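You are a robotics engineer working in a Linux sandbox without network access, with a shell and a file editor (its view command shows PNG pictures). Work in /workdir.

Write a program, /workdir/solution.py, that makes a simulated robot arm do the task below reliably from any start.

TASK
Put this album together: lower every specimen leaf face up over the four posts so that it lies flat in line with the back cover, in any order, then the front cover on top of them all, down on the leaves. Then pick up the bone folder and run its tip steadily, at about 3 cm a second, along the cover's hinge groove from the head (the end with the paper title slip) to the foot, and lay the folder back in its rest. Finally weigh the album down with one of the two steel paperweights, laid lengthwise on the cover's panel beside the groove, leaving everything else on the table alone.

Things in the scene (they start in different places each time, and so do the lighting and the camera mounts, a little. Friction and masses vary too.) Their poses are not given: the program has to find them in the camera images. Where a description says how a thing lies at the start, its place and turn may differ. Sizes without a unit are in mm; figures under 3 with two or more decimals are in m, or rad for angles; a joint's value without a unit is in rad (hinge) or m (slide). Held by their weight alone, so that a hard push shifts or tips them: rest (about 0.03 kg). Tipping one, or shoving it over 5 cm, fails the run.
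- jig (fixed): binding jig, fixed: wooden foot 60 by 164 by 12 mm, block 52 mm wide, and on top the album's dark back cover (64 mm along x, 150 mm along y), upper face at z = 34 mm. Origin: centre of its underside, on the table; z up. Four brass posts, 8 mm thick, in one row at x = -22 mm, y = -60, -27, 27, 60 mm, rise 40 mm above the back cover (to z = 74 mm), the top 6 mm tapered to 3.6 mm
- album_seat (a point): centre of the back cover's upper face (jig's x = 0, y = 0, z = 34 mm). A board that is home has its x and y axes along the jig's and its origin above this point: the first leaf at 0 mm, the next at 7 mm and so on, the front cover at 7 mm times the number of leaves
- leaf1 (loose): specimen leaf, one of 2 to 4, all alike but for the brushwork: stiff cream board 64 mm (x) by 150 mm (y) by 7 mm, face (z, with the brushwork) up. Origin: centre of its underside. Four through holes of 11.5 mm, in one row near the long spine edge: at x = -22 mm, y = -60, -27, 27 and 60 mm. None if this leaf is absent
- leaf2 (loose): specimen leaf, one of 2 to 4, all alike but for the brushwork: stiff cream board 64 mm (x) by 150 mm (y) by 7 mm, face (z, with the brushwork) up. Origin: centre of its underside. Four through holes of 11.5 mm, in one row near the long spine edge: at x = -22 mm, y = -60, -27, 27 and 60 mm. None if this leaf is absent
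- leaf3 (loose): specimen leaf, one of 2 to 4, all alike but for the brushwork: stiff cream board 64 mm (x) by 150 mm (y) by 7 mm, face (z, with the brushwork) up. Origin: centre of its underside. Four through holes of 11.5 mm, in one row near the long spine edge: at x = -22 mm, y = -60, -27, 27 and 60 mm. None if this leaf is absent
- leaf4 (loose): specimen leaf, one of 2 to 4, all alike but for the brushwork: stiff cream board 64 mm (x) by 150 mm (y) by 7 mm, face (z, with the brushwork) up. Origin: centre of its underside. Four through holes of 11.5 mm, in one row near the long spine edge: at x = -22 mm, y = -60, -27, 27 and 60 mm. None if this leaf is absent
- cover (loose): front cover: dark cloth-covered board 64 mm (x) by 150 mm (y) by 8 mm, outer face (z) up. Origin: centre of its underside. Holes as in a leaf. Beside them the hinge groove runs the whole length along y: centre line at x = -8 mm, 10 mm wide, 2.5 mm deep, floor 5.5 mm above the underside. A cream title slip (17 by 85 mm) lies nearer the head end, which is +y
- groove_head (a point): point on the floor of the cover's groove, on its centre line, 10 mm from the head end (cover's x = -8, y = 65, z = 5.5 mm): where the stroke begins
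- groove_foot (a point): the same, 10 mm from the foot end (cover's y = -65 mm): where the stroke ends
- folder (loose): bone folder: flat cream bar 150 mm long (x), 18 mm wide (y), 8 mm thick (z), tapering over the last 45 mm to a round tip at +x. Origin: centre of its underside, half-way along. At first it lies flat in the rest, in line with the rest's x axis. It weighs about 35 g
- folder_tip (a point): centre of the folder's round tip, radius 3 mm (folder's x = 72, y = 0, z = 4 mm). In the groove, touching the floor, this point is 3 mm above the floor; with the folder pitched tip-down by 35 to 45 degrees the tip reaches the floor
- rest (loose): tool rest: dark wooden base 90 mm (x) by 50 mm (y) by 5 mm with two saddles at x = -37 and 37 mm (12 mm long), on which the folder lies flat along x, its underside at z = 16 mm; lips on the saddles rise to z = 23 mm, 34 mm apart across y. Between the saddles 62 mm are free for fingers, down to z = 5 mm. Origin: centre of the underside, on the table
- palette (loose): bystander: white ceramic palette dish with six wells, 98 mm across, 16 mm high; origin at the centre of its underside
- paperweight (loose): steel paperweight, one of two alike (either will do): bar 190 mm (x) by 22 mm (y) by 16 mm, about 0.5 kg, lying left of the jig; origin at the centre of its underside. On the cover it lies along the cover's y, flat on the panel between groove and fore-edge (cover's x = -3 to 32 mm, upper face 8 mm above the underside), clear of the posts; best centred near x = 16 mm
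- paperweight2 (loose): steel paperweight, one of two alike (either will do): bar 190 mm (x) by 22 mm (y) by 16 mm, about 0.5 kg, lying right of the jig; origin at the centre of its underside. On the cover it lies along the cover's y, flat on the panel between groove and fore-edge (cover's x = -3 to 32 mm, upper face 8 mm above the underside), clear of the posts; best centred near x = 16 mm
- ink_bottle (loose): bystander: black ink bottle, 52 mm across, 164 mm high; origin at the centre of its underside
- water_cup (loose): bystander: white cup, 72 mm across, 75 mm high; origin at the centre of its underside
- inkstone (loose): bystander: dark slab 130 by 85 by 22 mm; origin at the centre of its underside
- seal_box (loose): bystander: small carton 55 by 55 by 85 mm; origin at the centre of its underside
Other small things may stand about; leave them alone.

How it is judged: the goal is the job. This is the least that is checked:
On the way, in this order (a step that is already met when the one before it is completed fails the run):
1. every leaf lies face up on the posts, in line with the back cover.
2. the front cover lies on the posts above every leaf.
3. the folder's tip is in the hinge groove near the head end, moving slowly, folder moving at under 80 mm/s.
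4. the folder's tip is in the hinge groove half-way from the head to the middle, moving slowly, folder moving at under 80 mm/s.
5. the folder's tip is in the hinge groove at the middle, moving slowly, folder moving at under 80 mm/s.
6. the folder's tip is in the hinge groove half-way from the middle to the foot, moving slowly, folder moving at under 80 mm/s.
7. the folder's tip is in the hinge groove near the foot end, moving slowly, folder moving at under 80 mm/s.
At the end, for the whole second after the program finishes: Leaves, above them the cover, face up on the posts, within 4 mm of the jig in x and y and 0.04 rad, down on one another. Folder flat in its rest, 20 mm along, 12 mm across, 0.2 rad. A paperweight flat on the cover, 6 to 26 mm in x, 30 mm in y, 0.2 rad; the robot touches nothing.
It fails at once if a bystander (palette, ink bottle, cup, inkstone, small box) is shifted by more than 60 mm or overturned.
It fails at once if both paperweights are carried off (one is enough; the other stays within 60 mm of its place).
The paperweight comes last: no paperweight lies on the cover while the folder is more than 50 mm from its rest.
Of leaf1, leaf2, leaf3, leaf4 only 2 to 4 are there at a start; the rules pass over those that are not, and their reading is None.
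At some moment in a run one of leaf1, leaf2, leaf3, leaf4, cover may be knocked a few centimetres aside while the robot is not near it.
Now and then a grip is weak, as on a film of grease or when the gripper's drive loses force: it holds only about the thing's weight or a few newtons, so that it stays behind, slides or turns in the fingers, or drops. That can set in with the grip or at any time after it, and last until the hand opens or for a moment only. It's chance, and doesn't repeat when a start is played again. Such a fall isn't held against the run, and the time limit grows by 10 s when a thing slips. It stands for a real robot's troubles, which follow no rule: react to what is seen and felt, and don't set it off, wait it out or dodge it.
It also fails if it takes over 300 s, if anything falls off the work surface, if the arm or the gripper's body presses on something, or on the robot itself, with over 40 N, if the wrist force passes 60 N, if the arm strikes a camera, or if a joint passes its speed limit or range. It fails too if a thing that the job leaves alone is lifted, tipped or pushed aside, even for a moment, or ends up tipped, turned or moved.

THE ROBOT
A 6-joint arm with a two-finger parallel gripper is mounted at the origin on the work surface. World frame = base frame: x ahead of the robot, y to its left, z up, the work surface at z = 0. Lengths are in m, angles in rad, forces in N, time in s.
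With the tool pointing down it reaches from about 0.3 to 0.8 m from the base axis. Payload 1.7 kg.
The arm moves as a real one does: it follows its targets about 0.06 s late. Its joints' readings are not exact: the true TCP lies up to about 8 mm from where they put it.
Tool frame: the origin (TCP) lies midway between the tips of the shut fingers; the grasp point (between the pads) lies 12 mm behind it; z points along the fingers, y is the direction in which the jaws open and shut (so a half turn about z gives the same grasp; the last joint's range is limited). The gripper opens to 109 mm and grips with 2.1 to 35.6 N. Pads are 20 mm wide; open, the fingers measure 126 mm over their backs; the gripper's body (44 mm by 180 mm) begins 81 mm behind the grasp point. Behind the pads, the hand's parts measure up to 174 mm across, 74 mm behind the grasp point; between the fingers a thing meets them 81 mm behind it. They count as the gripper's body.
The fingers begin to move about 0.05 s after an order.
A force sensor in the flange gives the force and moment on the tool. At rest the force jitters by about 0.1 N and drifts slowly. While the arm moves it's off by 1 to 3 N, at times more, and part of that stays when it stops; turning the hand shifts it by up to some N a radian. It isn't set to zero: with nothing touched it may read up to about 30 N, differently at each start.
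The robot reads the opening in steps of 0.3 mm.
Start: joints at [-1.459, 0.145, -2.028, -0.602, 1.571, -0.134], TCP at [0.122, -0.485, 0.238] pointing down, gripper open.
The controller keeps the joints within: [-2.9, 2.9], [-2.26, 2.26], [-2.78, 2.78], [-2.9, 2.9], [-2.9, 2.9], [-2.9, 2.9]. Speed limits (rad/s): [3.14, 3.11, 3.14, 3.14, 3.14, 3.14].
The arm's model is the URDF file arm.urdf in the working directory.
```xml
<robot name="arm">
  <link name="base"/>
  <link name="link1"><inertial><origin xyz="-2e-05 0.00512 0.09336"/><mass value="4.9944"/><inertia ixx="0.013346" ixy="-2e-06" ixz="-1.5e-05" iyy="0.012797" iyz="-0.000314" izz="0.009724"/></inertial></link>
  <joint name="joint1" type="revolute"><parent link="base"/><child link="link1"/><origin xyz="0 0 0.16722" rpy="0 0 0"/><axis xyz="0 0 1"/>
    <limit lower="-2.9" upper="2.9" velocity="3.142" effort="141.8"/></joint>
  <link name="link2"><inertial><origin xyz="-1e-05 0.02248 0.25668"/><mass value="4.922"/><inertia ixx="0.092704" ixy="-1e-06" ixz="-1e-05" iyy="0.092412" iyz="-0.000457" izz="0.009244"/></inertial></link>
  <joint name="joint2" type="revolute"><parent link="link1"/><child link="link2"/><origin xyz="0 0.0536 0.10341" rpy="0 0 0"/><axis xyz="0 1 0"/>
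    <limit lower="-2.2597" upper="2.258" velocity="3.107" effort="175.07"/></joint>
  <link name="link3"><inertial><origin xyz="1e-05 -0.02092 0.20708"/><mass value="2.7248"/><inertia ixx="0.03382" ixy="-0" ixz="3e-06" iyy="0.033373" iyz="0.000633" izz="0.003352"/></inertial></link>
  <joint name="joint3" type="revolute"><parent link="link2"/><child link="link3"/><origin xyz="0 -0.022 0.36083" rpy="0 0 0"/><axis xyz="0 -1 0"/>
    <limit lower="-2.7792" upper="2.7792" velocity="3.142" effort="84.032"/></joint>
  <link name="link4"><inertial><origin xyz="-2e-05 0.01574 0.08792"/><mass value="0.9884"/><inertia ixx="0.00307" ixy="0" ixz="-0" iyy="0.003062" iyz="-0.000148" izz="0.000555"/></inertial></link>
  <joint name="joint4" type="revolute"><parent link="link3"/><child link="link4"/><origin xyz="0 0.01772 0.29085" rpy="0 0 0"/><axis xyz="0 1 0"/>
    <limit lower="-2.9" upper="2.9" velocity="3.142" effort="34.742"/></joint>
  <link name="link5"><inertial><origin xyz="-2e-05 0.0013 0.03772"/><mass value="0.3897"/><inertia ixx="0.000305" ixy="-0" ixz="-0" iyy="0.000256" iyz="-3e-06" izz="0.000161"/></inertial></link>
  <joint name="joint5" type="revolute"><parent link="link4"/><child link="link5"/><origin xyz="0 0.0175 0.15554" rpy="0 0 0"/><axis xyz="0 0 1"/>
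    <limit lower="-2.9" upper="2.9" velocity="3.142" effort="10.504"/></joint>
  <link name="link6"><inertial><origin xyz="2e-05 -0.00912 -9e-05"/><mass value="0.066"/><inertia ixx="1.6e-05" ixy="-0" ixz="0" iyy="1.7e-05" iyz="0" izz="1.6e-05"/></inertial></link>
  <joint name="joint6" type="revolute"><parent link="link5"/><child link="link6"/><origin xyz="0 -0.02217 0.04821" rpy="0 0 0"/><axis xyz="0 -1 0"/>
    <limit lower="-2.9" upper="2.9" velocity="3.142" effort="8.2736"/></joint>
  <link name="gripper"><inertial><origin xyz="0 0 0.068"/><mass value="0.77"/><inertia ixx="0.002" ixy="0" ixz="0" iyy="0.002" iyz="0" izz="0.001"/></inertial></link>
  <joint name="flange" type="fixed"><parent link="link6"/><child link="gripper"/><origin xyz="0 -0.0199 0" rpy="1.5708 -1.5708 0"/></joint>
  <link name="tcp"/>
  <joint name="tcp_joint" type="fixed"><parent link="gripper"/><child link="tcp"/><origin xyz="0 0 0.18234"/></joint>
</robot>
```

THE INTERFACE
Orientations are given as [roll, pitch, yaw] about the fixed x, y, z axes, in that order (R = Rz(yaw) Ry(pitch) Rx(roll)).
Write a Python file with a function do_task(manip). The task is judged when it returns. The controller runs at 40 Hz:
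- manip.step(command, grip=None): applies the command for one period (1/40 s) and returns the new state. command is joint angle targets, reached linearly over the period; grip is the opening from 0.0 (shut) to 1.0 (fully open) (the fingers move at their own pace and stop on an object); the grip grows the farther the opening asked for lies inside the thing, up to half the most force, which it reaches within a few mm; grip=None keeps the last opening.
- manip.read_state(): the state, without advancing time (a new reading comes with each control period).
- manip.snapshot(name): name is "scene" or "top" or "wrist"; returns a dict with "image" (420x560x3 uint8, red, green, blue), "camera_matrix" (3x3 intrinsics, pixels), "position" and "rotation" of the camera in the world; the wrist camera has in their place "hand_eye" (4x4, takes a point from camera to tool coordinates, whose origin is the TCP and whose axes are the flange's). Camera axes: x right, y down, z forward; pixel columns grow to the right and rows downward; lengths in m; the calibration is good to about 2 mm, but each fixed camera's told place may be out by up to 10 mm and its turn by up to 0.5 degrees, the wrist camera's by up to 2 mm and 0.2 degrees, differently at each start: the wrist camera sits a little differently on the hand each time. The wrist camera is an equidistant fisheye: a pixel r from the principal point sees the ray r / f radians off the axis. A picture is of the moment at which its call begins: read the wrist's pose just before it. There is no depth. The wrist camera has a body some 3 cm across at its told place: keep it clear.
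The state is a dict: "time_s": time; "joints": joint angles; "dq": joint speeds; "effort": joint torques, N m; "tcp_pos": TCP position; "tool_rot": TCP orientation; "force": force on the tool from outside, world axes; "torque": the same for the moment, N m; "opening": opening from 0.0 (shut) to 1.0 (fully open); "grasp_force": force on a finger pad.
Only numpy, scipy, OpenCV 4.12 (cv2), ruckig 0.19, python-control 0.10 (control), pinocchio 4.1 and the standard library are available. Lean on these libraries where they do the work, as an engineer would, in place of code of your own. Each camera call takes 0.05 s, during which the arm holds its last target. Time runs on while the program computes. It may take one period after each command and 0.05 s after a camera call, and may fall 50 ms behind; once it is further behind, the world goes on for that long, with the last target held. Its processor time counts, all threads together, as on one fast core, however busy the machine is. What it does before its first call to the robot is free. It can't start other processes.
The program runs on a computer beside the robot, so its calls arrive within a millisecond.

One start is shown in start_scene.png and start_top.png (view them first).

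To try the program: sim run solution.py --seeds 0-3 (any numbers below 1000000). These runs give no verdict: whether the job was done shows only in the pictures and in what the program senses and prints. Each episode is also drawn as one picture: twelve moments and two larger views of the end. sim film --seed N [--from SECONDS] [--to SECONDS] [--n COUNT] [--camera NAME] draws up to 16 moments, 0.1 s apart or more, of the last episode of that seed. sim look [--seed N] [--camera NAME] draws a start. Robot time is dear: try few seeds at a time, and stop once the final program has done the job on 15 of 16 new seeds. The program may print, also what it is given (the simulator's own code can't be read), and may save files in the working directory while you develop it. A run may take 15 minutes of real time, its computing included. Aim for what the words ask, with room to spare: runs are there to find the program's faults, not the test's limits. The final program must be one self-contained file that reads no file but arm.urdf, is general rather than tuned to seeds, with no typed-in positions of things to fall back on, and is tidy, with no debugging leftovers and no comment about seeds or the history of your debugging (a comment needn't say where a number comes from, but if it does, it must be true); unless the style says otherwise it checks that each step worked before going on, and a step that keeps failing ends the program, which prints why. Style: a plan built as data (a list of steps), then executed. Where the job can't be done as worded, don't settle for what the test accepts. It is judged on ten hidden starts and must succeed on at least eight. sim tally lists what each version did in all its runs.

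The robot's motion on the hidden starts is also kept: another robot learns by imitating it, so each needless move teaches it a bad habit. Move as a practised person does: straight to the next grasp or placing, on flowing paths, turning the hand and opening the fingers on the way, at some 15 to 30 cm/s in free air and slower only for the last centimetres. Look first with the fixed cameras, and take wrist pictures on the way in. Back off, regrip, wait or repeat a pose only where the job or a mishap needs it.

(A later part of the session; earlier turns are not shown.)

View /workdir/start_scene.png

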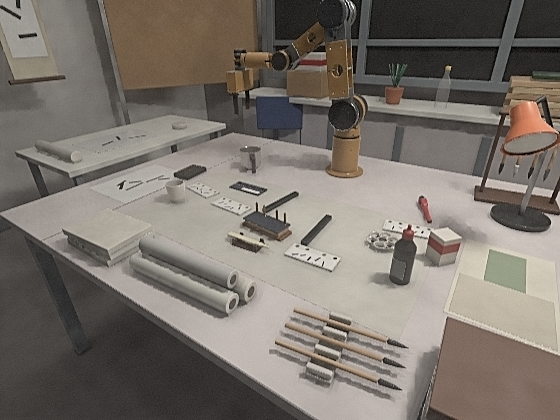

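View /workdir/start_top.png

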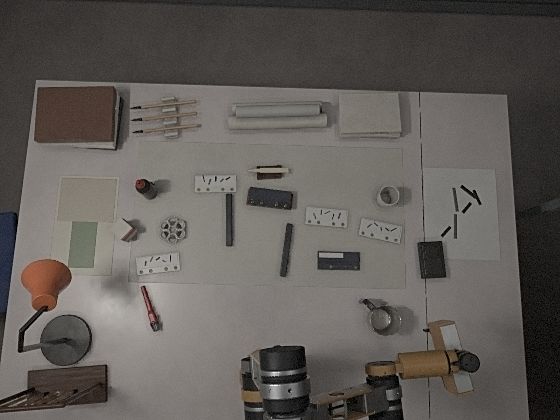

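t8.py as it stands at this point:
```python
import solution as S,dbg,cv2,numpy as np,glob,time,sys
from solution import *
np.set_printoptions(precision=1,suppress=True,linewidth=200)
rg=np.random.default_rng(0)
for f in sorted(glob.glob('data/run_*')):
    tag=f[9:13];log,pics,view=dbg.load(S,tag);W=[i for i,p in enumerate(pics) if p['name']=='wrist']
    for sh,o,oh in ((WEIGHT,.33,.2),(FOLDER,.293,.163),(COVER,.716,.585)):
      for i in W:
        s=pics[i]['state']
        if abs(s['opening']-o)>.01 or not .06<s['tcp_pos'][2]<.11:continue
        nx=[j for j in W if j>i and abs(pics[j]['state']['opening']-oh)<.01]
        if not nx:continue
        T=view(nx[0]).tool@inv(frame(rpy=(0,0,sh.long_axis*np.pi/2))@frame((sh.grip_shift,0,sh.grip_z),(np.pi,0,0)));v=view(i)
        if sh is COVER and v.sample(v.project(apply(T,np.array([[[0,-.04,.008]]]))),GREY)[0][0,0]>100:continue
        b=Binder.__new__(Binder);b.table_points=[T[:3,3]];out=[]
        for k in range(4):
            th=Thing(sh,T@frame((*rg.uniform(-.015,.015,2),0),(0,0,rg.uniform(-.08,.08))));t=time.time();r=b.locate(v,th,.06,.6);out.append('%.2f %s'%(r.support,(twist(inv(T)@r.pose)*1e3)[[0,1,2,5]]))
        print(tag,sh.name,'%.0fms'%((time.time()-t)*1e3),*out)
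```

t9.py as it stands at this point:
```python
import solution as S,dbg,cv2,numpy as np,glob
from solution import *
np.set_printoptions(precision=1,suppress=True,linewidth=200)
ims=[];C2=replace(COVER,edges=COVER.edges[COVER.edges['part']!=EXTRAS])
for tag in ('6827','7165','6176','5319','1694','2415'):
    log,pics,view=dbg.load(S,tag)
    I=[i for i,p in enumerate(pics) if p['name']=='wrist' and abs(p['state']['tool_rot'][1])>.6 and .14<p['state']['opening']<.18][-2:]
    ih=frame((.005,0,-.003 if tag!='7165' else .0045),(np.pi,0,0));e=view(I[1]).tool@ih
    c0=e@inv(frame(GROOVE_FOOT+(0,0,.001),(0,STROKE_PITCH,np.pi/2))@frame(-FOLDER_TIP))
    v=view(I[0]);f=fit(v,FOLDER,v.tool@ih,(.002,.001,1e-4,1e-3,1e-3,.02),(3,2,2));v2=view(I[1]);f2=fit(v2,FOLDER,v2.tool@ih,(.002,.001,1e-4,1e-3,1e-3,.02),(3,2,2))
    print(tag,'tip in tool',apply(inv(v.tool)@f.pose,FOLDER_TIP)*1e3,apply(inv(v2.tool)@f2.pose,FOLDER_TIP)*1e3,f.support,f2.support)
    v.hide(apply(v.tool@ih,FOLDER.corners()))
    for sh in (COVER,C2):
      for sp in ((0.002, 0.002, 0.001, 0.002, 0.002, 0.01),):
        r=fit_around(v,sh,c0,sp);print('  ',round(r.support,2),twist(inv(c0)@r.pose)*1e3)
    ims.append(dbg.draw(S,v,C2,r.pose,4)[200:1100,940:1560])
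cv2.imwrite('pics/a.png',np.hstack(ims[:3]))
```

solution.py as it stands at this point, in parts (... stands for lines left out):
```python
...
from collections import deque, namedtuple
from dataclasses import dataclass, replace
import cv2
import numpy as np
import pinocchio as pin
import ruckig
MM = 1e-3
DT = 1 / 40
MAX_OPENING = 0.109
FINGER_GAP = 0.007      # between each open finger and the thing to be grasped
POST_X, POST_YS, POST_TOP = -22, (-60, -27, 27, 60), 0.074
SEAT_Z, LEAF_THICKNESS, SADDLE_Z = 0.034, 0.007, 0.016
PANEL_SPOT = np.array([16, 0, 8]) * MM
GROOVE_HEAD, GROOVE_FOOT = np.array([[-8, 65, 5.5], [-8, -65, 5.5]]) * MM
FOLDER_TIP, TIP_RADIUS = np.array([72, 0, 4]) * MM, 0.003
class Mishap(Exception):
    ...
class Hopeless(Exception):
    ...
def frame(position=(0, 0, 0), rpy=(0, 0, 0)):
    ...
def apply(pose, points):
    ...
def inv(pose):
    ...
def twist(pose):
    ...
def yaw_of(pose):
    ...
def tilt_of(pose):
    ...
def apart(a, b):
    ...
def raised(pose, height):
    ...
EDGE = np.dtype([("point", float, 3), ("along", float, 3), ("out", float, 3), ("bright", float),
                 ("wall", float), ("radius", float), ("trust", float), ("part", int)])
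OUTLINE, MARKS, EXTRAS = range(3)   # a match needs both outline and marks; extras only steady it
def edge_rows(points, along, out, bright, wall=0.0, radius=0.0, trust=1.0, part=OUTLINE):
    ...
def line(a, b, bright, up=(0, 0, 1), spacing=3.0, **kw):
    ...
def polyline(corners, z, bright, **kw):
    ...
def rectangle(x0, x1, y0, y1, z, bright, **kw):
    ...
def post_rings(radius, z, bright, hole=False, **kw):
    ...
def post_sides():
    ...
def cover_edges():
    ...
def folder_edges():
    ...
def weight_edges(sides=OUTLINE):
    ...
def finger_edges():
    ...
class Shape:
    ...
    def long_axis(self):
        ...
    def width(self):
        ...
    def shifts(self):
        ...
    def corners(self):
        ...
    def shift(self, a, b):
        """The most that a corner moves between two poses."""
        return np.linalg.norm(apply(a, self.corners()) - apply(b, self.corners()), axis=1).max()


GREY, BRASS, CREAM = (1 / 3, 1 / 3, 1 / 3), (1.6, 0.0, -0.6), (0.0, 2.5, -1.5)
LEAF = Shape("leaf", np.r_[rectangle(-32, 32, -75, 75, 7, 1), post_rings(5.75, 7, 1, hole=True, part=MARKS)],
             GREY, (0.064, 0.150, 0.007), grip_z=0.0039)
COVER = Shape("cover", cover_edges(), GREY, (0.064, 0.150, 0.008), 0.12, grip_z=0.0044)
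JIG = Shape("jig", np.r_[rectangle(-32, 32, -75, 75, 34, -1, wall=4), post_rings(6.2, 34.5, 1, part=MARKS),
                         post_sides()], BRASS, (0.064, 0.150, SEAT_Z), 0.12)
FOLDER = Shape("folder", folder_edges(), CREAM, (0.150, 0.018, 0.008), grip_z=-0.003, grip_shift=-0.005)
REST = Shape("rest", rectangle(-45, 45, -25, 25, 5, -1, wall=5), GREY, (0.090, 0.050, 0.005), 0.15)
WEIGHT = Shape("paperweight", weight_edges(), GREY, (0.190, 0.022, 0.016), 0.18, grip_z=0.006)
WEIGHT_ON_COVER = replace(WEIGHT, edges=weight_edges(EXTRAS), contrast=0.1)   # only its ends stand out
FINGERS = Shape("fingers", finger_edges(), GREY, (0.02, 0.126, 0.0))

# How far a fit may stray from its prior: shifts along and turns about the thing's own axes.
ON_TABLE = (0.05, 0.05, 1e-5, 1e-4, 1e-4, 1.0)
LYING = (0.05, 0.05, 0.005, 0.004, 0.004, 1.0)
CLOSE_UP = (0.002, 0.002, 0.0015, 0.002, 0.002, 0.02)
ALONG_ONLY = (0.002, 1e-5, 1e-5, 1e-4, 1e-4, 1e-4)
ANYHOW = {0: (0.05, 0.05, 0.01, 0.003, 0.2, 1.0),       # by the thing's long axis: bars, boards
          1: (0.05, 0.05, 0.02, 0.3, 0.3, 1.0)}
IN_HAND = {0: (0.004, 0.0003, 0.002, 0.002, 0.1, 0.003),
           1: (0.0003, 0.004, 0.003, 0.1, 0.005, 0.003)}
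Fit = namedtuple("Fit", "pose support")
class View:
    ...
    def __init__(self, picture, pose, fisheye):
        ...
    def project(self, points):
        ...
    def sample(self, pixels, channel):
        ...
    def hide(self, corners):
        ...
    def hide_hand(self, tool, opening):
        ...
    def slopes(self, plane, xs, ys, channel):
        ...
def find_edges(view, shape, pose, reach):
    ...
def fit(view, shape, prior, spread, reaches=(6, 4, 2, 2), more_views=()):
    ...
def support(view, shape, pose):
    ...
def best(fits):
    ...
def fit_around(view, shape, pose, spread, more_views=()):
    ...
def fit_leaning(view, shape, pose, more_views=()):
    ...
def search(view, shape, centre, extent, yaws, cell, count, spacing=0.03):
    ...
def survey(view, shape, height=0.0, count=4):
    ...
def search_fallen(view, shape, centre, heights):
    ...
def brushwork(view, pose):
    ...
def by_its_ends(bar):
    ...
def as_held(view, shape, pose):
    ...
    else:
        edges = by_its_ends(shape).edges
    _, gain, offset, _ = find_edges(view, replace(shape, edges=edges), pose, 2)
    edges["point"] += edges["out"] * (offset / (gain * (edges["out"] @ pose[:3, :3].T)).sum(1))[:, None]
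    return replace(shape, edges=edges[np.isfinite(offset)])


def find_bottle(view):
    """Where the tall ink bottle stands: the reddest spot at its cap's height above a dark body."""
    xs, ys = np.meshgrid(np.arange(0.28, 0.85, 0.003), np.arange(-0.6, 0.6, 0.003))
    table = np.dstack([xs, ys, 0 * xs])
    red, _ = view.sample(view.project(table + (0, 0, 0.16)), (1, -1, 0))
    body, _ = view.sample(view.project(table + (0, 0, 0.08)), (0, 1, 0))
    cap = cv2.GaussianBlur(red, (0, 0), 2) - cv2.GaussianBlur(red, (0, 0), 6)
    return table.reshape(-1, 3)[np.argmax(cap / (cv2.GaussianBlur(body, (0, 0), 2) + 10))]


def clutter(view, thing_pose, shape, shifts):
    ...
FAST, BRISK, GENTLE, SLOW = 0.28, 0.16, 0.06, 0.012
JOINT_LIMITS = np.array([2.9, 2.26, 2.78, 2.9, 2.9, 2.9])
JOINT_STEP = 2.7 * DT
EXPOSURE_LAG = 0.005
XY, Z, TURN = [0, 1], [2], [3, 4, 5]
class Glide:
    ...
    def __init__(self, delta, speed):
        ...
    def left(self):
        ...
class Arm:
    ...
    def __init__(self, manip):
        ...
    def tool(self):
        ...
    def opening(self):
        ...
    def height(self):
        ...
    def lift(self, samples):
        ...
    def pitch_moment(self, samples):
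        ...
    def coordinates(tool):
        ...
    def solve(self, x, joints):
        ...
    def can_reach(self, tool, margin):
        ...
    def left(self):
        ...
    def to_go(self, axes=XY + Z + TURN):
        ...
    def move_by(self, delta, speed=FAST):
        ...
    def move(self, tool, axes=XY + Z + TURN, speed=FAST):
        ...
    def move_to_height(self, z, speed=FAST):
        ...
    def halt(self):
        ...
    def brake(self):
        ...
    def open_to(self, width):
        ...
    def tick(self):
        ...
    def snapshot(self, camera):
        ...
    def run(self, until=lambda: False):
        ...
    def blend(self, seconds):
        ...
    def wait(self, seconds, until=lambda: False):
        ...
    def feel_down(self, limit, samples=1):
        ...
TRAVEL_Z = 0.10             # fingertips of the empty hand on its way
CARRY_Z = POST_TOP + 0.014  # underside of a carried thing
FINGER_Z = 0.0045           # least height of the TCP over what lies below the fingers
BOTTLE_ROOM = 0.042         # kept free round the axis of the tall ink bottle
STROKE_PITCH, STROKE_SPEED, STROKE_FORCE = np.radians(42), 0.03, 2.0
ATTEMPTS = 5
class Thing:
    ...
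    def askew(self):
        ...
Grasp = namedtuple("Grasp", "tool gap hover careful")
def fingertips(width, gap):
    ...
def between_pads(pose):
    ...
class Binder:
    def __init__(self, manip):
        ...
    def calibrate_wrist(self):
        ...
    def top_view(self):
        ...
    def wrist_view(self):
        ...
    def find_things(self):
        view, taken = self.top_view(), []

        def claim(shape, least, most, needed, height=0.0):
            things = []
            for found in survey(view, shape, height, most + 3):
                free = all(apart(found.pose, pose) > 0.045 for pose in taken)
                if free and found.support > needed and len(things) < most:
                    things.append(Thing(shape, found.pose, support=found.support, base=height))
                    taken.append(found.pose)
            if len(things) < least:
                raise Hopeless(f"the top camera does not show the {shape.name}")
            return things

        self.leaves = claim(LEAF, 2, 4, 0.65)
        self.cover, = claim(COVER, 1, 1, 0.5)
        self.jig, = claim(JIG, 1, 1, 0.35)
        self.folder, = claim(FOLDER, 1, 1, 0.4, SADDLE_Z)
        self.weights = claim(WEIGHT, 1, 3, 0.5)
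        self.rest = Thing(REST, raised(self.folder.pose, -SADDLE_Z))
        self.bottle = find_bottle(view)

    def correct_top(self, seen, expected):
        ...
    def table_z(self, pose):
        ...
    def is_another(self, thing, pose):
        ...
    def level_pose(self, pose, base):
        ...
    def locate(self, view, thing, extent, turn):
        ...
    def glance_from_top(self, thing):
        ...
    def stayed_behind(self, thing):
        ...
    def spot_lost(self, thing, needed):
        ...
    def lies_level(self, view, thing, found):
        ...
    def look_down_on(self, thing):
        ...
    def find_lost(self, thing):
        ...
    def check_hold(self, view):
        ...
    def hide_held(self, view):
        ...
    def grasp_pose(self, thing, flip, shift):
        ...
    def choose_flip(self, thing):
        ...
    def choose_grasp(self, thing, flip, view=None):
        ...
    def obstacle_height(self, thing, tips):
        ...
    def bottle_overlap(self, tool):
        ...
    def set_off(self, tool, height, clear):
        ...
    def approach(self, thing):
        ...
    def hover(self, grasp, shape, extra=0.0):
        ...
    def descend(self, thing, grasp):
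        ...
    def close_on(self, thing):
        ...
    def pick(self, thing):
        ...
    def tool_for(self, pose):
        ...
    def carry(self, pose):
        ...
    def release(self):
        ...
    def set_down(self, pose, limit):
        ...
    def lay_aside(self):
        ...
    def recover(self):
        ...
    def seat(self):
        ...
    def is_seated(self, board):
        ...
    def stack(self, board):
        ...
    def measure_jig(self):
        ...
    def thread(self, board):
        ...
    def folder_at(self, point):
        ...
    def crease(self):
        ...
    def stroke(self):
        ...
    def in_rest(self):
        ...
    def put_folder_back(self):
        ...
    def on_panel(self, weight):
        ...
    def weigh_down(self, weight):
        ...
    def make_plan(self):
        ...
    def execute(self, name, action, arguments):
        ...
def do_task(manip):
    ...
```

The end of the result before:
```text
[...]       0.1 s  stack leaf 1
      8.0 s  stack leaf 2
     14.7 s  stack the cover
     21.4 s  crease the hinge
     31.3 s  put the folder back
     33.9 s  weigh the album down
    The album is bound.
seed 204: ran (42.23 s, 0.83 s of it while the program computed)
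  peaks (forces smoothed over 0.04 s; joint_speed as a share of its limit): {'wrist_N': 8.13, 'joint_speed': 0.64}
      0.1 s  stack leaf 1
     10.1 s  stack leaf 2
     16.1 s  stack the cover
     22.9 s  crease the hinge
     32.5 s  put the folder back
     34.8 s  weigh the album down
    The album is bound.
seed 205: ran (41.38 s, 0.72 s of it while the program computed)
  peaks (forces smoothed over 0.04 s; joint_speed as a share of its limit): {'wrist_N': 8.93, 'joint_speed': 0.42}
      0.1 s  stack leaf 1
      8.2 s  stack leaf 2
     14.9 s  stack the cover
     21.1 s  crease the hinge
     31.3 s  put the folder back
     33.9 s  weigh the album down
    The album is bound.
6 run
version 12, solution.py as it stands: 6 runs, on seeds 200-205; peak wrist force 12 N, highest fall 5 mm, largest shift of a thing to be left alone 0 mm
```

```bash
cd /workdir && sim run solution.py --seeds 206-210 2>&1 | grep -v "drawn\|^  printed"; sim tally | tail -1
```

```text
seed 206: ran (42.79 s, 0.77 s of it while the program computed)
  peaks (forces smoothed over 0.04 s; joint_speed as a share of its limit): {'wrist_N': 7.18, 'joint_speed': 0.46}
      0.1 s  stack leaf 1
      9.2 s  stack leaf 2
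     15.2 s  stack the cover
     22.7 s  crease the hinge
     32.7 s  put the folder back
     35.2 s  weigh the album down
    The album is bound.
seed 207: ran (45.48 s, 0.76 s of it while the program computed)
  peaks (forces smoothed over 0.04 s; joint_speed as a share of its limit): {'wrist_N': 7.43, 'joint_speed': 0.61}
      0.1 s  stack leaf 1
      9.8 s  stack leaf 2
             it slipped from the fingers
     13.8 s  stack leaf 2
     19.3 s  stack the cover
     26.3 s  crease the hinge
     35.6 s  put the folder back
     38.2 s  weigh the album down
    The album is bound.
seed 208: ran (49.78 s, 0.68 s of it while the program computed)
  peaks (forces smoothed over 0.04 s; joint_speed as a share of its limit): {'wrist_N': 6.11, 'joint_speed': 0.62}
      0.1 s  stack leaf 1
      8.3 s  stack leaf 2
             it slipped from the fingers
     12.0 s  stack leaf 2
     17.3 s  stack leaf 3
     23.6 s  stack the cover
     30.0 s  crease the hinge
     39.9 s  put the folder back
     42.3 s  weigh the album down
    The album is bound.
seed 209: ran (1.88 s, 0.48 s of it while the program computed)
  peaks (forces smoothed over 0.04 s; joint_speed as a share of its limit): {'wrist_N': 0.02, 'joint_speed': 0.0}
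    Stopped: the top camera does not show the jig.
seed 210: ran (40.97 s, 0.72 s of it while the program computed)
  peaks (forces smoothed over 0.04 s; joint_speed as a share of its limit): {'wrist_N': 10.31, 'joint_speed': 0.64}
      0.1 s  stack leaf 1
      8.4 s  stack leaf 2
     14.9 s  stack the cover
     21.5 s  crease the hinge
     31.0 s  put the folder back
     33.6 s  weigh the album down
    The album is bound.
5 run
version 12, solution.py as it stands: 11 runs, on seeds 200-210; peak wrist force 12 N, highest fall 5 mm, largest shift of a thing to be left alone 0 mm
```

```bash
cd /workdir && cat > grab.py <<'E'
import pickle
def do_task(m):
    pics=[]
    for n in ('wrist','top'):
        st=m.read_state();pics.append(dict(m.snapshot(n),state=st,name=n))
    tag='%04d'%(abs(int(pics[1]['position'][0]*1e7))%10000);print(tag)
    pickle.dump(([],pics),open('data/top_%s.pkl'%tag,'wb'))
E
sim run grab.py --seeds 209 | head -5; cat > t8.py <<'E'
import solution as S,numpy as np,glob,pickle,cv2,dbg,sys
np.set_printoptions(suppress=True,precision=2,linewidth=220)
for f in sorted(glob.glob('data/top_*.pkl'))+sorted(glob.glob('data/run_*.pkl')):
    log,pics=pickle.load(open(f,'rb'))
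    p=[q for q in pics if q['name']=='top'][0];v=S.View(p,S.frame(p['position'],p['rotation']),False)
    sv=lambda sh,h,n:S.survey(v,sh,h,n)
    J=sv(S.JIG,0,4)
    print(f[-12:-4],*[np.array([x.support for x in q]) for q in (sv(S.LEAF,0,7)[:5],sv(S.COVER,0,4)[:2],J,sv(S.FOLDER,.016,4)[:2],sv(S.WEIGHT,0,6)[:4])],J[0].pose[:2,3])
    if 'top_' in f:
        print([(x.pose[:2,3],round(S.yaw_of(x.pose),2)) for x in J]);cv2.imwrite('pics/a.png',dbg.draw(S,v,S.JIG,J[0].pose,5)[600:1600,600:2300])
E
python3 t8.py
```

View /workdir/pics/a.png

```text
seed 209: ran (1.4 s)
  peaks (forces smoothed over 0.04 s; joint_speed as a share of its limit): {'wrist_N': 0.02, 'joint_speed': 0.0}
  printed:
    5166
1 run
top_5166 [0.99 0.99 0.55 0.5  0.04] [0.94 0.19] [0.47 0.21 0.1  0.04] [0.89 0.76] [0.91 0.57 0.5  0.26] [ 0.42 -0.33]
[(array([ 0.42, -0.33]), np.float64(0.13)), (array([ 0.42, -0.33]), np.float64(-3.0)), (array([ 0.49, -0.01]), np.float64(-0.3)), (array([ 0.49, -0.01]), np.float64(2.83))]
run_0474 [0.99 0.98 0.98 0.2  0.12] [0.89 0.2 ] [0.8  0.53 0.5  0.05] [1.  0.5] [0.96 0.66 0.48 0.3 ] [0.52 0.03]
run_1694 [0.99 0.95 0.94 0.92 0.5 ] [0.85 0.39] [0.93 0.89 0.25 0.  ] [1.   0.53] [1.   0.67 0.   0.  ] [0.41 0.38]
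run_1944 [1.   0.99 0.99 0.96 0.42] [0.94 0.27] [0.8  0.8  0.2  0.03] [0.99 0.5 ] [0.93 0.69 0.24 0.02] [0.48 0.08]
run_2415 [1.   0.99 0.94 0.26 0.03] [0.89 0.47] [0.98 0.66 0.2  0.01] [1.   0.71] [1.   0.98 0.64 0.02] [ 0.45 -0.4 ]
run_2537 [0.99 0.93 0.92 0.53 0.07] [0.97 0.23] [0.89 0.76 0.23 0.  ] [1.   0.66] [0.95 0.94 0.36 0.  ] [ 0.38 -0.36]
run_2959 [0.99 0.97 0.83 0.5  0.5 ] [0.93 0.37] [0.85 0.49 0.21 0.  ] [0.99 0.5 ] [0.91 0.68 0.   0.  ] [ 0.49 -0.31]
run_2986 [0.98 0.98 0.96 0.5  0.4 ] [1.   0.39] [0.74 0.67 0.23 0.  ] [1.   0.76] [0.94 0.84 0.41 0.4 ] [0.63 0.28]
run_3678 [1.   0.99 0.5  0.4  0.26] [0.97 0.37] [0.99 0.82 0.23 0.  ] [1.   0.74] [1.   1.   0.5  0.17] [ 0.51 -0.28]
run_3821 [0.99 0.96 0.92 0.39 0.33] [0.99 0.36] [0.89 0.63 0.23 0.  ] [0.95 0.82] [0.95 0.49 0.37 0.25] [0.52 0.42]
run_3860 [1.   1.   0.99 0.98 0.53] [0.87 0.36] [0.9  0.53 0.42 0.23] [0.95 0.5 ] [1.   0.65 0.22 0.  ] [ 0.4  -0.34]
run_4320 [1.   0.97 0.9  0.44 0.4 ] [0.94 0.37] [0.65 0.57 0.2  0.  ] [0.95 0.66] [0.93 0.7  0.31 0.29] [ 0.46 -0.06]
run_5295 [1.   1.   0.5  0.44 0.07] [0.84 0.51] [0.8  0.57 0.24 0.04] [0.89 0.66] [0.95 0.73 0.5  0.28] [0.58 0.4 ]
run_5297 [0.97 0.94 0.85 0.5  0.2 ] [0.96 0.36] [0.78 0.62 0.21 0.  ] [1.   0.62] [1.   0.87 0.5  0.09] [ 0.6  -0.25]
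run_5319 [1.   0.99 0.98 0.88 0.55] [0.92 0.37] [0.72 0.53 0.19 0.  ] [0.95 0.74] [1.  1.  0.5 0. ] [0.42 0.08]
run_5361 [1.   0.99 0.5  0.41 0.06] [0.94 0.38] [0.73 0.66 0.25 0.07] [1.   0.66] [1.   0.85 0.17 0.  ] [0.51 0.06]
run_5803 [1.   0.96 0.91 0.88 0.21] [0.79 0.36] [0.93 0.75 0.23 0.03] [1.  0.5] [1.  1.  0.5 0. ] [0.51 0.26]
run_6092 [0.98 0.96 0.95 0.8  0.39] [0.94 0.38] [1.   0.66 0.23 0.  ] [1.   0.63] [1.   0.98 0.5  0.  ] [0.43 0.2 ]
run_6176 [0.96 0.95 0.92 0.92 0.54] [0.84 0.38] [0.89 0.8  0.24 0.  ] [0.89 0.74] [1.   1.   0.02 0.  ] [0.43 0.35]
run_6427 [1.   1.   0.99 0.99 0.55] [0.86 0.41] [0.65 0.52 0.21 0.  ] [0.97 0.68] [1.   0.59 0.5  0.5 ] [ 0.4  -0.29]
run_6653 [1.   0.99 0.98 0.94 0.53] [0.8  0.37] [0.73 0.41 0.24 0.  ] [1.   0.58] [1. 1. 0. 0.] [0.53 0.02]
run_6772 [0.99 0.98 0.96 0.5  0.34] [0.83 0.4 ] [0.77 0.74 0.42 0.21] [0.99 0.68] [0.95 0.87 0.41 0.  ] [ 0.44 -0.05]
run_6827 [1.   0.99 0.97 0.97 0.58] [0.92 0.38] [0.96 0.83 0.23 0.  ] [1.  0.5] [0.98 0.94 0.35 0.  ] [ 0.4  -0.39]
run_7165 [1.   0.96 0.94 0.53 0.41] [0.96 0.37] [0.85 0.85 0.47 0.21] [0.97 0.79] [0.96 0.6  0.5  0.5 ] [0.48 0.05]
run_7265 [0.98 0.96 0.95 0.5  0.14] [0.93 0.5 ] [0.95 0.76 0.26 0.01] [1.   0.66] [0.87 0.84 0.5  0.5 ] [ 0.56 -0.06]
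run_7413 [1.   0.95 0.94 0.17 0.06] [0.9  0.37] [0.62 0.59 0.23 0.01] [1.  0.5] [0.97 0.96 0.5  0.5 ] [ 0.55 -0.01]
run_7715 [1.   0.99 0.95 0.16 0.12] [1.   0.38] [0.72 0.57 0.21 0.04] [1.   0.53] [1.   0.9  0.34 0.25] [ 0.43 -0.01]
run_7921 [0.98 0.96 0.43 0.42 0.04] [0.99 0.36] [0.71 0.7  0.23 0.  ] [1.   0.66] [0.96 0.7  0.49 0.42] [0.5 0.1]
run_7942 [0.97 0.96 0.94 0.85 0.  ] [0.97 0.38] [0.86 0.81 0.23 0.03] [1.   0.77] [0.89 0.55 0.39 0.09] [0.41 0.3 ]
run_8888 [0.99 0.98 0.94 0.5  0.25] [0.88 0.38] [0.94 0.81 0.23 0.03] [0.99 0.5 ] [1.   1.   0.09 0.  ] [ 0.43 -0.38]
run_9282 [1.   0.99 0.97 0.81 0.5 ] [0.96 0.37] [0.85 0.79 0.23 0.  ] [1.   0.61] [1.   0.99 0.31 0.  ] [0.49 0.  ]
run_9527 [1.   0.99 0.96 0.44 0.15] [1.   0.27] [0.8  0.23 0.21 0.  ] [0.92 0.53] [0.96 0.54 0.34 0.13] [0.43 0.  ]
```

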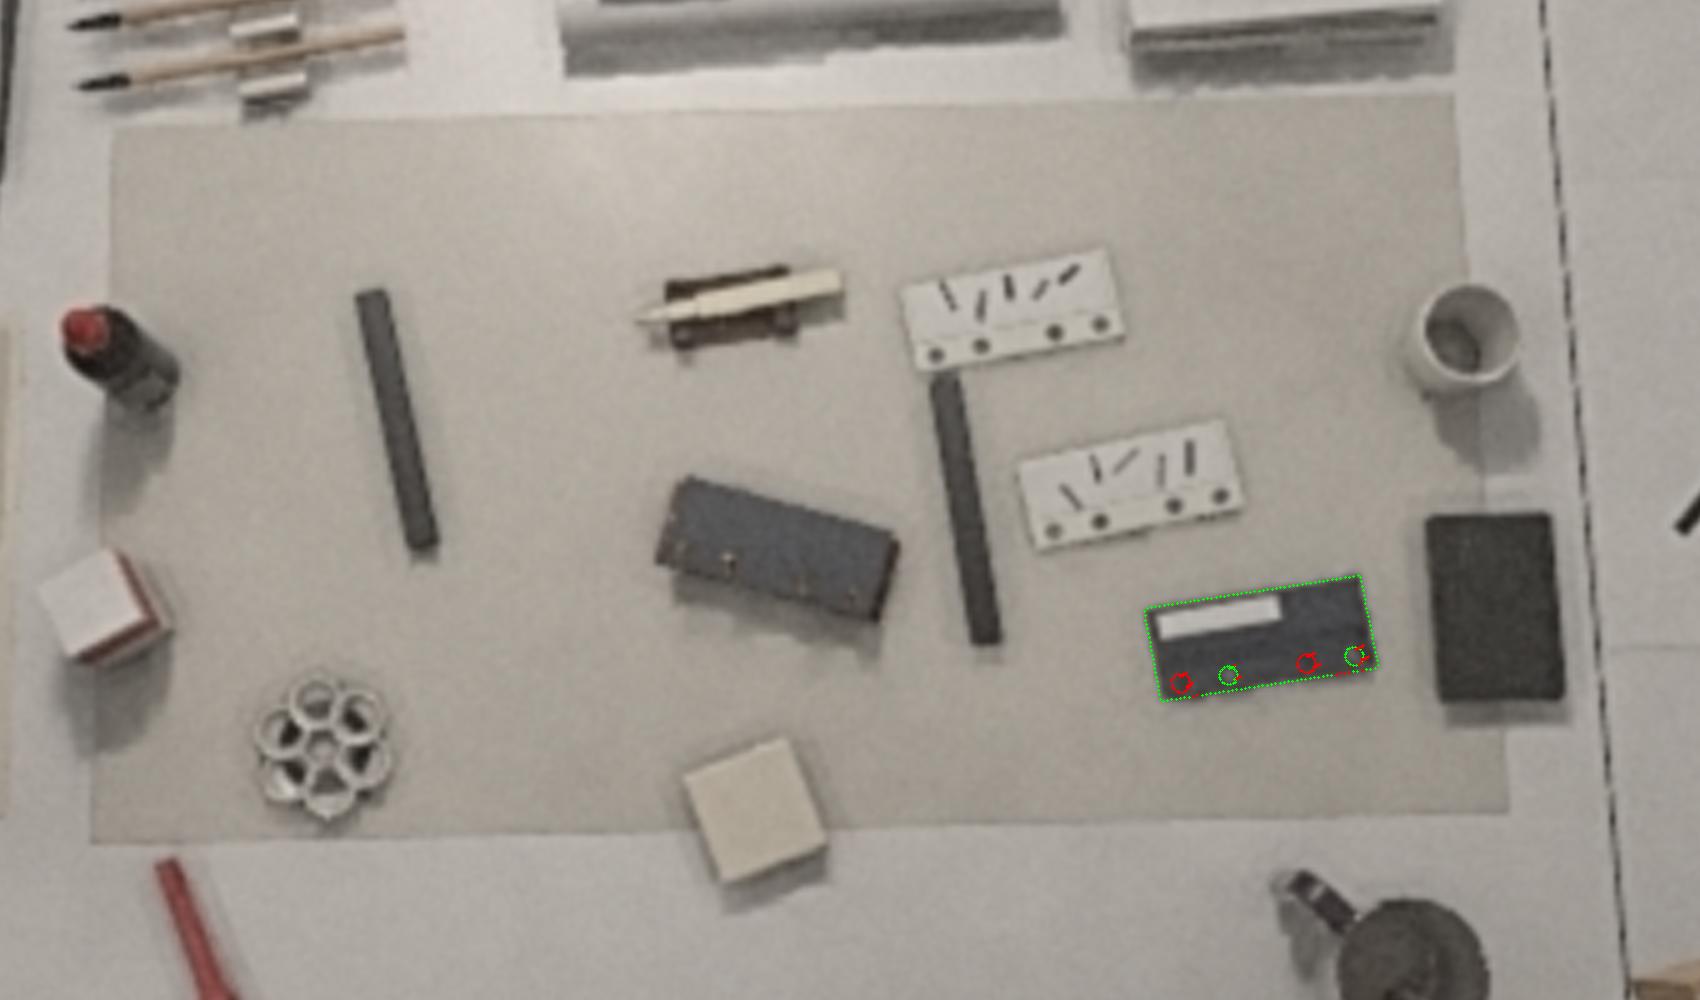

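```bash
cd /workdir && sim run grab.py --seeds 300-323 | tail -1; python3 - <<'E'
for fn in ('solution.py','solution_prints.py'):
    s=open(fn).read()
    def r(a,b):
        global s
        assert s.count(a)==1,(a,s.count(a))
        s=s.replace(a,b)
    r('''FOLDER = Shape(''','''JIG_OUTLINE = replace(JIG, edges=JIG.edges[JIG.edges["part"] == OUTLINE])   # from afar the posts are faint
FOLDER = Shape(''')
    r('''def find_bottle(view):''','''def brassiness(view, jig_pose):
    """How yellow the picture is where a jig in this pose has its posts."""
    points = np.array([[(POST_X, y, z) for y in POST_YS for z in range(36, 72, 4)]]) * MM
    return view.sample(view.project(apply(jig_pose, points)), (1, 0, -1))[0].mean()


def find_bottle(view):''')
    r('''        self.jig, = claim(JIG, 1, 1, 0.35)
''','''        outline, = claim(JIG_OUTLINE, 1, 1, 0.55)
        ways_round = [outline.pose @ frame(rpy=(0, 0, turn)) for turn in (0, np.pi)]
        self.jig = Thing(JIG, max(ways_round, key=lambda pose: brassiness(view, pose)))
''')
    r("survey(view, shape, height, most + 3)","survey(view, shape, height, most + 5)")
    open(fn,'w').write(s)
E
cat > t9.py <<'E'
import solution as S,numpy as np,glob,pickle,cv2,dbg,sys
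from solution import *
np.set_printoptions(suppress=True,precision=2,linewidth=220)
ims=[]
for f in sorted(glob.glob('data/top_*.pkl'))+sorted(glob.glob('data/run_*.pkl')):
    log,pics=pickle.load(open(f,'rb'))
    p=[q for q in pics if q['name']=='top'][0];v=S.View(p,S.frame(p['position'],p['rotation']),False)
    taken=[];out=[];im=p['image'][...,::-1].copy()
    for sh,most,need,h in((LEAF,4,.65,0),(COVER,1,.5,0),(JIG_OUTLINE,1,.55,0),(FOLDER,1,.4,.016),(WEIGHT,3,.5,0)):
        got=[];rej=0
        for x in survey(v,sh,h,most+5):
            if all(apart(x.pose,q)>.045 for q in taken):
                if x.support>need and len(got)<most:got.append(x);taken.append(x.pose)
                else:rej=max(rej,x.support)
        out.append('%s %s|%.2f'%(sh.name[:4],np.array([x.support for x in got]),rej))
        for x in got:
            P=x.pose
            if sh is JIG_OUTLINE:
                w=[P,P@frame(rpy=(0,0,np.pi))];b=[brassiness(v,q) for q in w];P=w[int(b[1]>b[0])];out.append('%5.1f y%.2f'%(abs(b[0]-b[1]),yaw_of(P)))
            if sh is FOLDER:out.append('y%.2f'%yaw_of(P))
            cv2.polylines(im,[v.project(apply(P,sh.corners())).round().astype('i')],True,(0,255,0) if sh is not WEIGHT else (0,0,255))
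    cv2.circle(im,tuple(v.project(find_bottle(v)+(0,0,.16)).round().astype(int)),7,(255,0,0))
    w=pics[0];fs=fit(View(w,w['hand_eye'],True),FINGERS,np.eye(4),(0.003,)*3+(1e-4,1e-4,.002),(7,5,3,2,2)).support
    print(f[-12:-4],*out,'fing %.2f'%fs);ims.append(im[140:310,110:470])
cv2.imwrite('pics/a.png',np.vstack([np.hstack(ims[5*k:5*k+5]) for k in range(5)]))
E
python3 t9.py
```

View /workdir/pics/a.png

```text
24 run
top_0016 leaf [0.97 0.96 0.92]|0.37 cove [0.99]|0.23 jig [0.73]|0.00   8.6 y0.04 fold [0.92]|0.00 y1.48 pape [0.98 0.84]|0.38 fing 1.00
top_0212 leaf [0.99 0.99]|0.35 cove [0.94]|0.29 jig [0.61]|0.55   6.5 y0.08 fold [0.89]|0.18 y1.24 pape [1.   0.99]|0.39 fing 1.00
top_0507 leaf [0.98 0.88]|0.46 cove [0.93]|0.25 jig [0.76]|0.00   9.0 y-0.09 fold [1.]|0.00 y1.82 pape [0.98]|0.50 fing 1.00
top_1641 leaf [0.98 0.98 0.95]|0.36 cove [0.94]|0.42 jig [0.74]|0.00   8.1 y0.22 fold [1.]|0.32 y1.37 pape [1.   0.99]|0.35 fing 0.99
top_2097 leaf [1.   0.99]|0.38 cove [0.96]|0.30 jig [0.58]|0.51   8.5 y-0.01 fold [0.97]|0.49 y1.71 pape [1.   0.93]|0.50 fing 1.00
top_2438 leaf [0.99 0.99 0.93]|0.38 cove [0.92]|0.34 jig [0.78]|0.00   8.1 y0.12 fold [0.94]|0.00 y1.39 pape [0.72 0.61]|0.50 fing 0.87
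top_2986 leaf [1.   0.99 0.99]|0.61 cove [0.97]|0.32 jig [0.81]|0.64   7.7 y0.13 fold [1.]|0.00 y1.39 pape [1.   0.74]|0.38 fing 1.00
top_3011 leaf [1.   0.98]|0.20 cove [0.95]|0.32 jig [0.78]|0.00   6.4 y0.14 fold [1.]|0.39 y1.77 pape [0.89 0.87 0.51]|0.50 fing 0.83
top_3046 leaf [0.99 0.98 0.96 0.96]|0.09 cove [0.93]|0.02 jig [0.77]|0.00   6.6 y0.14 fold [0.97]|0.00 y1.74 pape [0.91 0.85]|0.50 fing 0.99
top_3468 leaf [1.   0.99 0.99]|0.30 cove [0.89]|0.07 jig [0.83]|0.52   8.3 y-0.14 fold [1.]|0.43 y1.68 pape [0.8  0.65]|0.50 fing 0.99
top_3951 leaf [0.98 0.94]|0.01 cove [0.92]|0.26 jig [0.85]|0.54  10.1 y0.11 fold [1.]|0.03 y1.67 pape [1.   0.98]|0.50 fing 1.00
top_4202 leaf [1.   0.99 0.94]|0.11 cove [1.]|0.19 jig [0.72]|0.00   7.9 y-0.05 fold [0.97]|0.00 y1.65 pape [1.   0.99]|0.41 fing 0.96
top_4281 leaf [0.99 0.98 0.93 0.81]|0.30 cove [0.96]|0.28 jig [0.85]|0.00   8.7 y0.18 fold [1.]|0.54 y1.42 pape [1.  0.6]|0.41 fing 0.98
top_4563 leaf [0.99 0.96 0.96]|0.29 cove [0.88]|0.20 jig [0.83]|0.00   7.9 y-0.14 fold [0.97]|0.11 y1.72 pape [1. 1.]|0.46 fing 1.00
top_4858 leaf [1.   0.96 0.96 0.92]|0.49 cove [0.98]|0.22 jig []|0.54 fold [0.99]|0.50 y1.75 pape [1. 1.]|0.30 fing 1.00
top_4907 leaf [0.99 0.95]|0.41 cove [1.]|0.51 jig [0.57]|0.52   0.5 y-1.14 fold [0.92]|0.00 y1.81 pape [1.   0.76]|0.50 fing 1.00
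top_4939 leaf [0.98 0.85]|0.35 cove [0.82]|0.23 jig [0.85]|0.50  10.1 y-0.28 fold [1.]|0.18 y1.62 pape [1. 1.]|0.50 fing 1.00
top_5166 leaf [0.99 0.99]|0.44 cove [0.94]|0.19 jig [0.79]|0.51   4.6 y-0.31 fold [0.89]|0.00 y1.73 pape [0.91 0.57]|0.00 fing 0.99
top_5881 leaf [1.   1.   0.95 0.9 ]|0.39 cove [0.86]|0.25 jig [0.83]|0.00  11.3 y0.07 fold [1.]|0.00 y1.50 pape [1. 1.]|0.50 fing 1.00
top_6516 leaf [1.   0.99 0.99 0.89]|0.51 cove [0.94]|0.54 jig [0.79]|0.46   8.4 y-0.14 fold [0.92]|0.16 y1.71 pape [0.98 0.93]|0.50 fing 0.95
top_6901 leaf [0.98 0.97]|0.45 cove [0.94]|0.26 jig [0.79]|0.47   9.7 y-0.14 fold [1.]|0.50 y1.63 pape [0.91 0.86]|0.39 fing 1.00
top_7970 leaf [0.99 0.99 0.97 0.87]|0.31 cove [0.92]|0.26 jig [0.82]|0.00   7.3 y0.02 fold [1.]|0.00 y1.56 pape [0.97 0.93]|0.25 fing 1.00
top_9255 leaf [1.   0.99 0.99]|0.57 cove [0.93]|0.36 jig [0.83]|0.55  10.6 y0.15 fold [0.92]|0.74 y1.76 pape [1.   0.76]|0.26 fing 0.99
top_9413 leaf [1.   0.99 0.96 0.95]|0.11 cove [0.94]|0.35 jig [0.81]|0.00   6.1 y0.24 fold [0.96]|0.26 y1.79 pape [0.84]|0.50 fing 1.00
top_9691 leaf [1.   0.97 0.96 0.96]|0.35 cove [0.91]|0.38 jig [0.7]|0.45   8.7 y0.30 fold [0.94]|0.13 y1.35 pape [0.99 0.71]|0.46 fing 0.96
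run_0474 leaf [0.99 0.98 0.98]|0.36 cove [0.89]|0.25 jig [0.83]|0.00   8.2 y-0.15 fold [1.]|0.03 y1.34 pape [0.96 0.66]|0.28 fing 0.99
run_1694 leaf [0.99 0.95 0.94 0.92]|0.30 cove [0.85]|0.09 jig [0.89]|0.59   8.5 y-0.07 fold [1.]|0.00 y1.52 pape [1.   0.67 0.54]|0.00 fing 0.98
run_1944 leaf [1.   0.99 0.99 0.96]|0.42 cove [0.94]|0.27 jig [0.78]|0.51  10.2 y-0.29 fold [0.99]|0.03 y1.64 pape [0.93 0.69]|0.24 fing 1.00
run_2415 leaf [1.   0.99 0.94]|0.26 cove [0.89]|0.13 jig [0.68]|0.00  12.5 y0.05 fold [1.]|0.50 y1.38 pape [1.   0.98 0.64]|0.00 fing 1.00
run_2537 leaf [0.99 0.93 0.92]|0.53 cove [0.97]|0.23 jig [0.82]|0.55  10.5 y-0.22 fold [1.]|0.00 y1.53 pape [0.95 0.94]|0.36 fing 0.87
run_2959 leaf [0.99 0.97 0.83]|0.38 cove [0.93]|0.02 jig [0.58]|0.49   3.5 y2.95 fold [0.99]|0.00 y1.82 pape [0.91 0.68]|0.35 fing 1.00
run_2986 leaf [0.98 0.98 0.96]|0.46 cove [1.]|0.30 jig [0.82]|0.00  10.0 y-0.20 fold [1.]|0.56 y1.37 pape [0.94 0.84]|0.41 fing 0.86
run_3678 leaf [1.   0.99]|0.40 cove [0.97]|0.20 jig [0.87]|0.00  12.9 y-0.01 fold [1.]|0.00 y1.45 pape [1. 1.]|0.50 fing 1.00
run_3821 leaf [0.99 0.96 0.92]|0.39 cove [0.99]|0.22 jig [0.73]|0.00   8.6 y-0.26 fold [0.95]|0.00 y1.59 pape [0.95]|0.49 fing 0.98
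run_3860 leaf [1.   1.   0.99 0.98]|0.53 cove [0.87]|0.34 jig []|0.55 fold [0.95]|0.45 y1.64 pape [1.   0.65]|0.47 fing 1.00
run_4320 leaf [1.   0.97 0.9 ]|0.44 cove [0.94]|0.25 jig [0.7]|0.32   6.0 y-0.27 fold [0.95]|0.00 y1.54 pape [0.93 0.7 ]|0.31 fing 0.99
run_5295 leaf [1. 1.]|0.44 cove [0.84]|0.51 jig []|0.51 fold [0.89]|0.05 y1.60 pape [0.95 0.73]|0.50 fing 1.00
run_5297 leaf [0.97 0.94 0.85]|0.00 cove [0.96]|0.24 jig [0.62]|0.00   7.7 y-0.07 fold [1.]|0.62 y1.64 pape [1.   0.87]|0.50 fing 1.00
run_5319 leaf [1.   0.99 0.98 0.88]|0.37 cove [0.92]|0.27 jig [0.81]|0.56   8.5 y-0.16 fold [0.95]|0.03 y1.73 pape [1. 1.]|0.50 fing 1.00
run_5361 leaf [1.   0.99]|0.44 cove [0.94]|0.25 jig [0.68]|0.49   5.0 y-0.25 fold [1.]|0.13 y1.38 pape [1.   0.85]|0.15 fing 1.00
run_5803 leaf [1.   0.96 0.91 0.88]|0.21 cove [0.79]|0.20 jig [0.85]|0.48  10.8 y-0.25 fold [1.]|0.00 y1.65 pape [1. 1.]|0.50 fing 0.98
run_6092 leaf [0.98 0.96 0.95 0.8 ]|0.39 cove [0.94]|0.20 jig [0.77]|0.61  10.0 y-0.15 fold [1.]|0.00 y1.55 pape [1.   0.98]|0.48 fing 1.00
run_6176 leaf [0.96 0.95 0.92 0.92]|0.39 cove [0.84]|0.11 jig [0.85]|0.00   9.7 y-0.26 fold [0.89]|0.42 y1.39 pape [1. 1.]|0.00 fing 1.00
run_6427 leaf [1.   1.   0.99 0.99]|0.00 cove [0.86]|0.41 jig [0.77]|0.56  13.5 y0.11 fold [0.97]|0.47 y1.70 pape [1.   0.59]|0.50 fing 0.98
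run_6653 leaf [1.   0.99 0.98 0.94]|0.00 cove [0.8]|0.06 jig [0.8]|0.51   6.4 y0.27 fold [1.]|0.43 y1.77 pape [1. 1.]|0.50 fing 1.00
run_6772 leaf [0.99 0.98 0.96]|0.34 cove [0.83]|0.36 jig [0.82]|0.00  11.5 y-0.25 fold [0.99]|0.00 y1.29 pape [0.95 0.87]|0.41 fing 1.00
run_6827 leaf [1.   0.99 0.97 0.97]|0.43 cove [0.92]|0.42 jig [0.73]|0.00  11.8 y0.17 fold [1.]|0.00 y1.48 pape [0.98 0.94]|0.30 fing 0.99
run_7165 leaf [1.   0.96 0.94]|0.53 cove [0.96]|0.20 jig [0.85]|0.00   8.1 y0.16 fold [0.97]|0.50 y1.75 pape [0.96 0.6 ]|0.50 fing 1.00
run_7265 leaf [0.98 0.96 0.95]|0.21 cove [0.93]|0.11 jig [0.87]|0.00   6.5 y-0.11 fold [1.]|0.00 y1.68 pape [0.87 0.84]|0.50 fing 1.00
run_7413 leaf [1.   0.95 0.94]|0.17 cove [0.9]|0.32 jig [0.71]|0.63  12.1 y0.26 fold [1.]|0.16 y1.53 pape [0.97 0.96]|0.50 fing 1.00
run_7715 leaf [1.   0.99 0.95]|0.16 cove [1.]|0.04 jig [0.68]|0.00   9.8 y-0.13 fold [1.]|0.21 y1.29 pape [1.  0.9]|0.34 fing 1.00
run_7921 leaf [0.98 0.96]|0.43 cove [0.99]|0.26 jig [0.82]|0.55   9.2 y0.06 fold [1.]|0.57 y1.39 pape [0.96 0.7 ]|0.50 fing 1.00
run_7942 leaf [0.97 0.96 0.94 0.85]|0.00 cove [0.97]|0.26 jig [0.81]|0.00  10.4 y-0.25 fold [1.]|0.00 y1.70 pape [0.89 0.55]|0.04 fing 1.00
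run_8888 leaf [0.99 0.98 0.94]|0.25 cove [0.88]|0.25 jig [0.85]|0.61   8.2 y0.14 fold [0.99]|0.00 y1.82 pape [1. 1.]|0.33 fing 1.00
run_9282 leaf [1.   0.99 0.97 0.81]|0.15 cove [0.96]|0.02 jig [0.83]|0.58  12.3 y-0.21 fold [1.]|0.21 y1.74 pape [1.   0.99]|0.31 fing 1.00
run_9527 leaf [1.   0.99 0.96]|0.44 cove [1.]|0.27 jig [0.77]|0.35   5.5 y0.09 fold [0.92]|0.53 y1.82 pape [0.96 0.54]|0.00 fing 0.95
```

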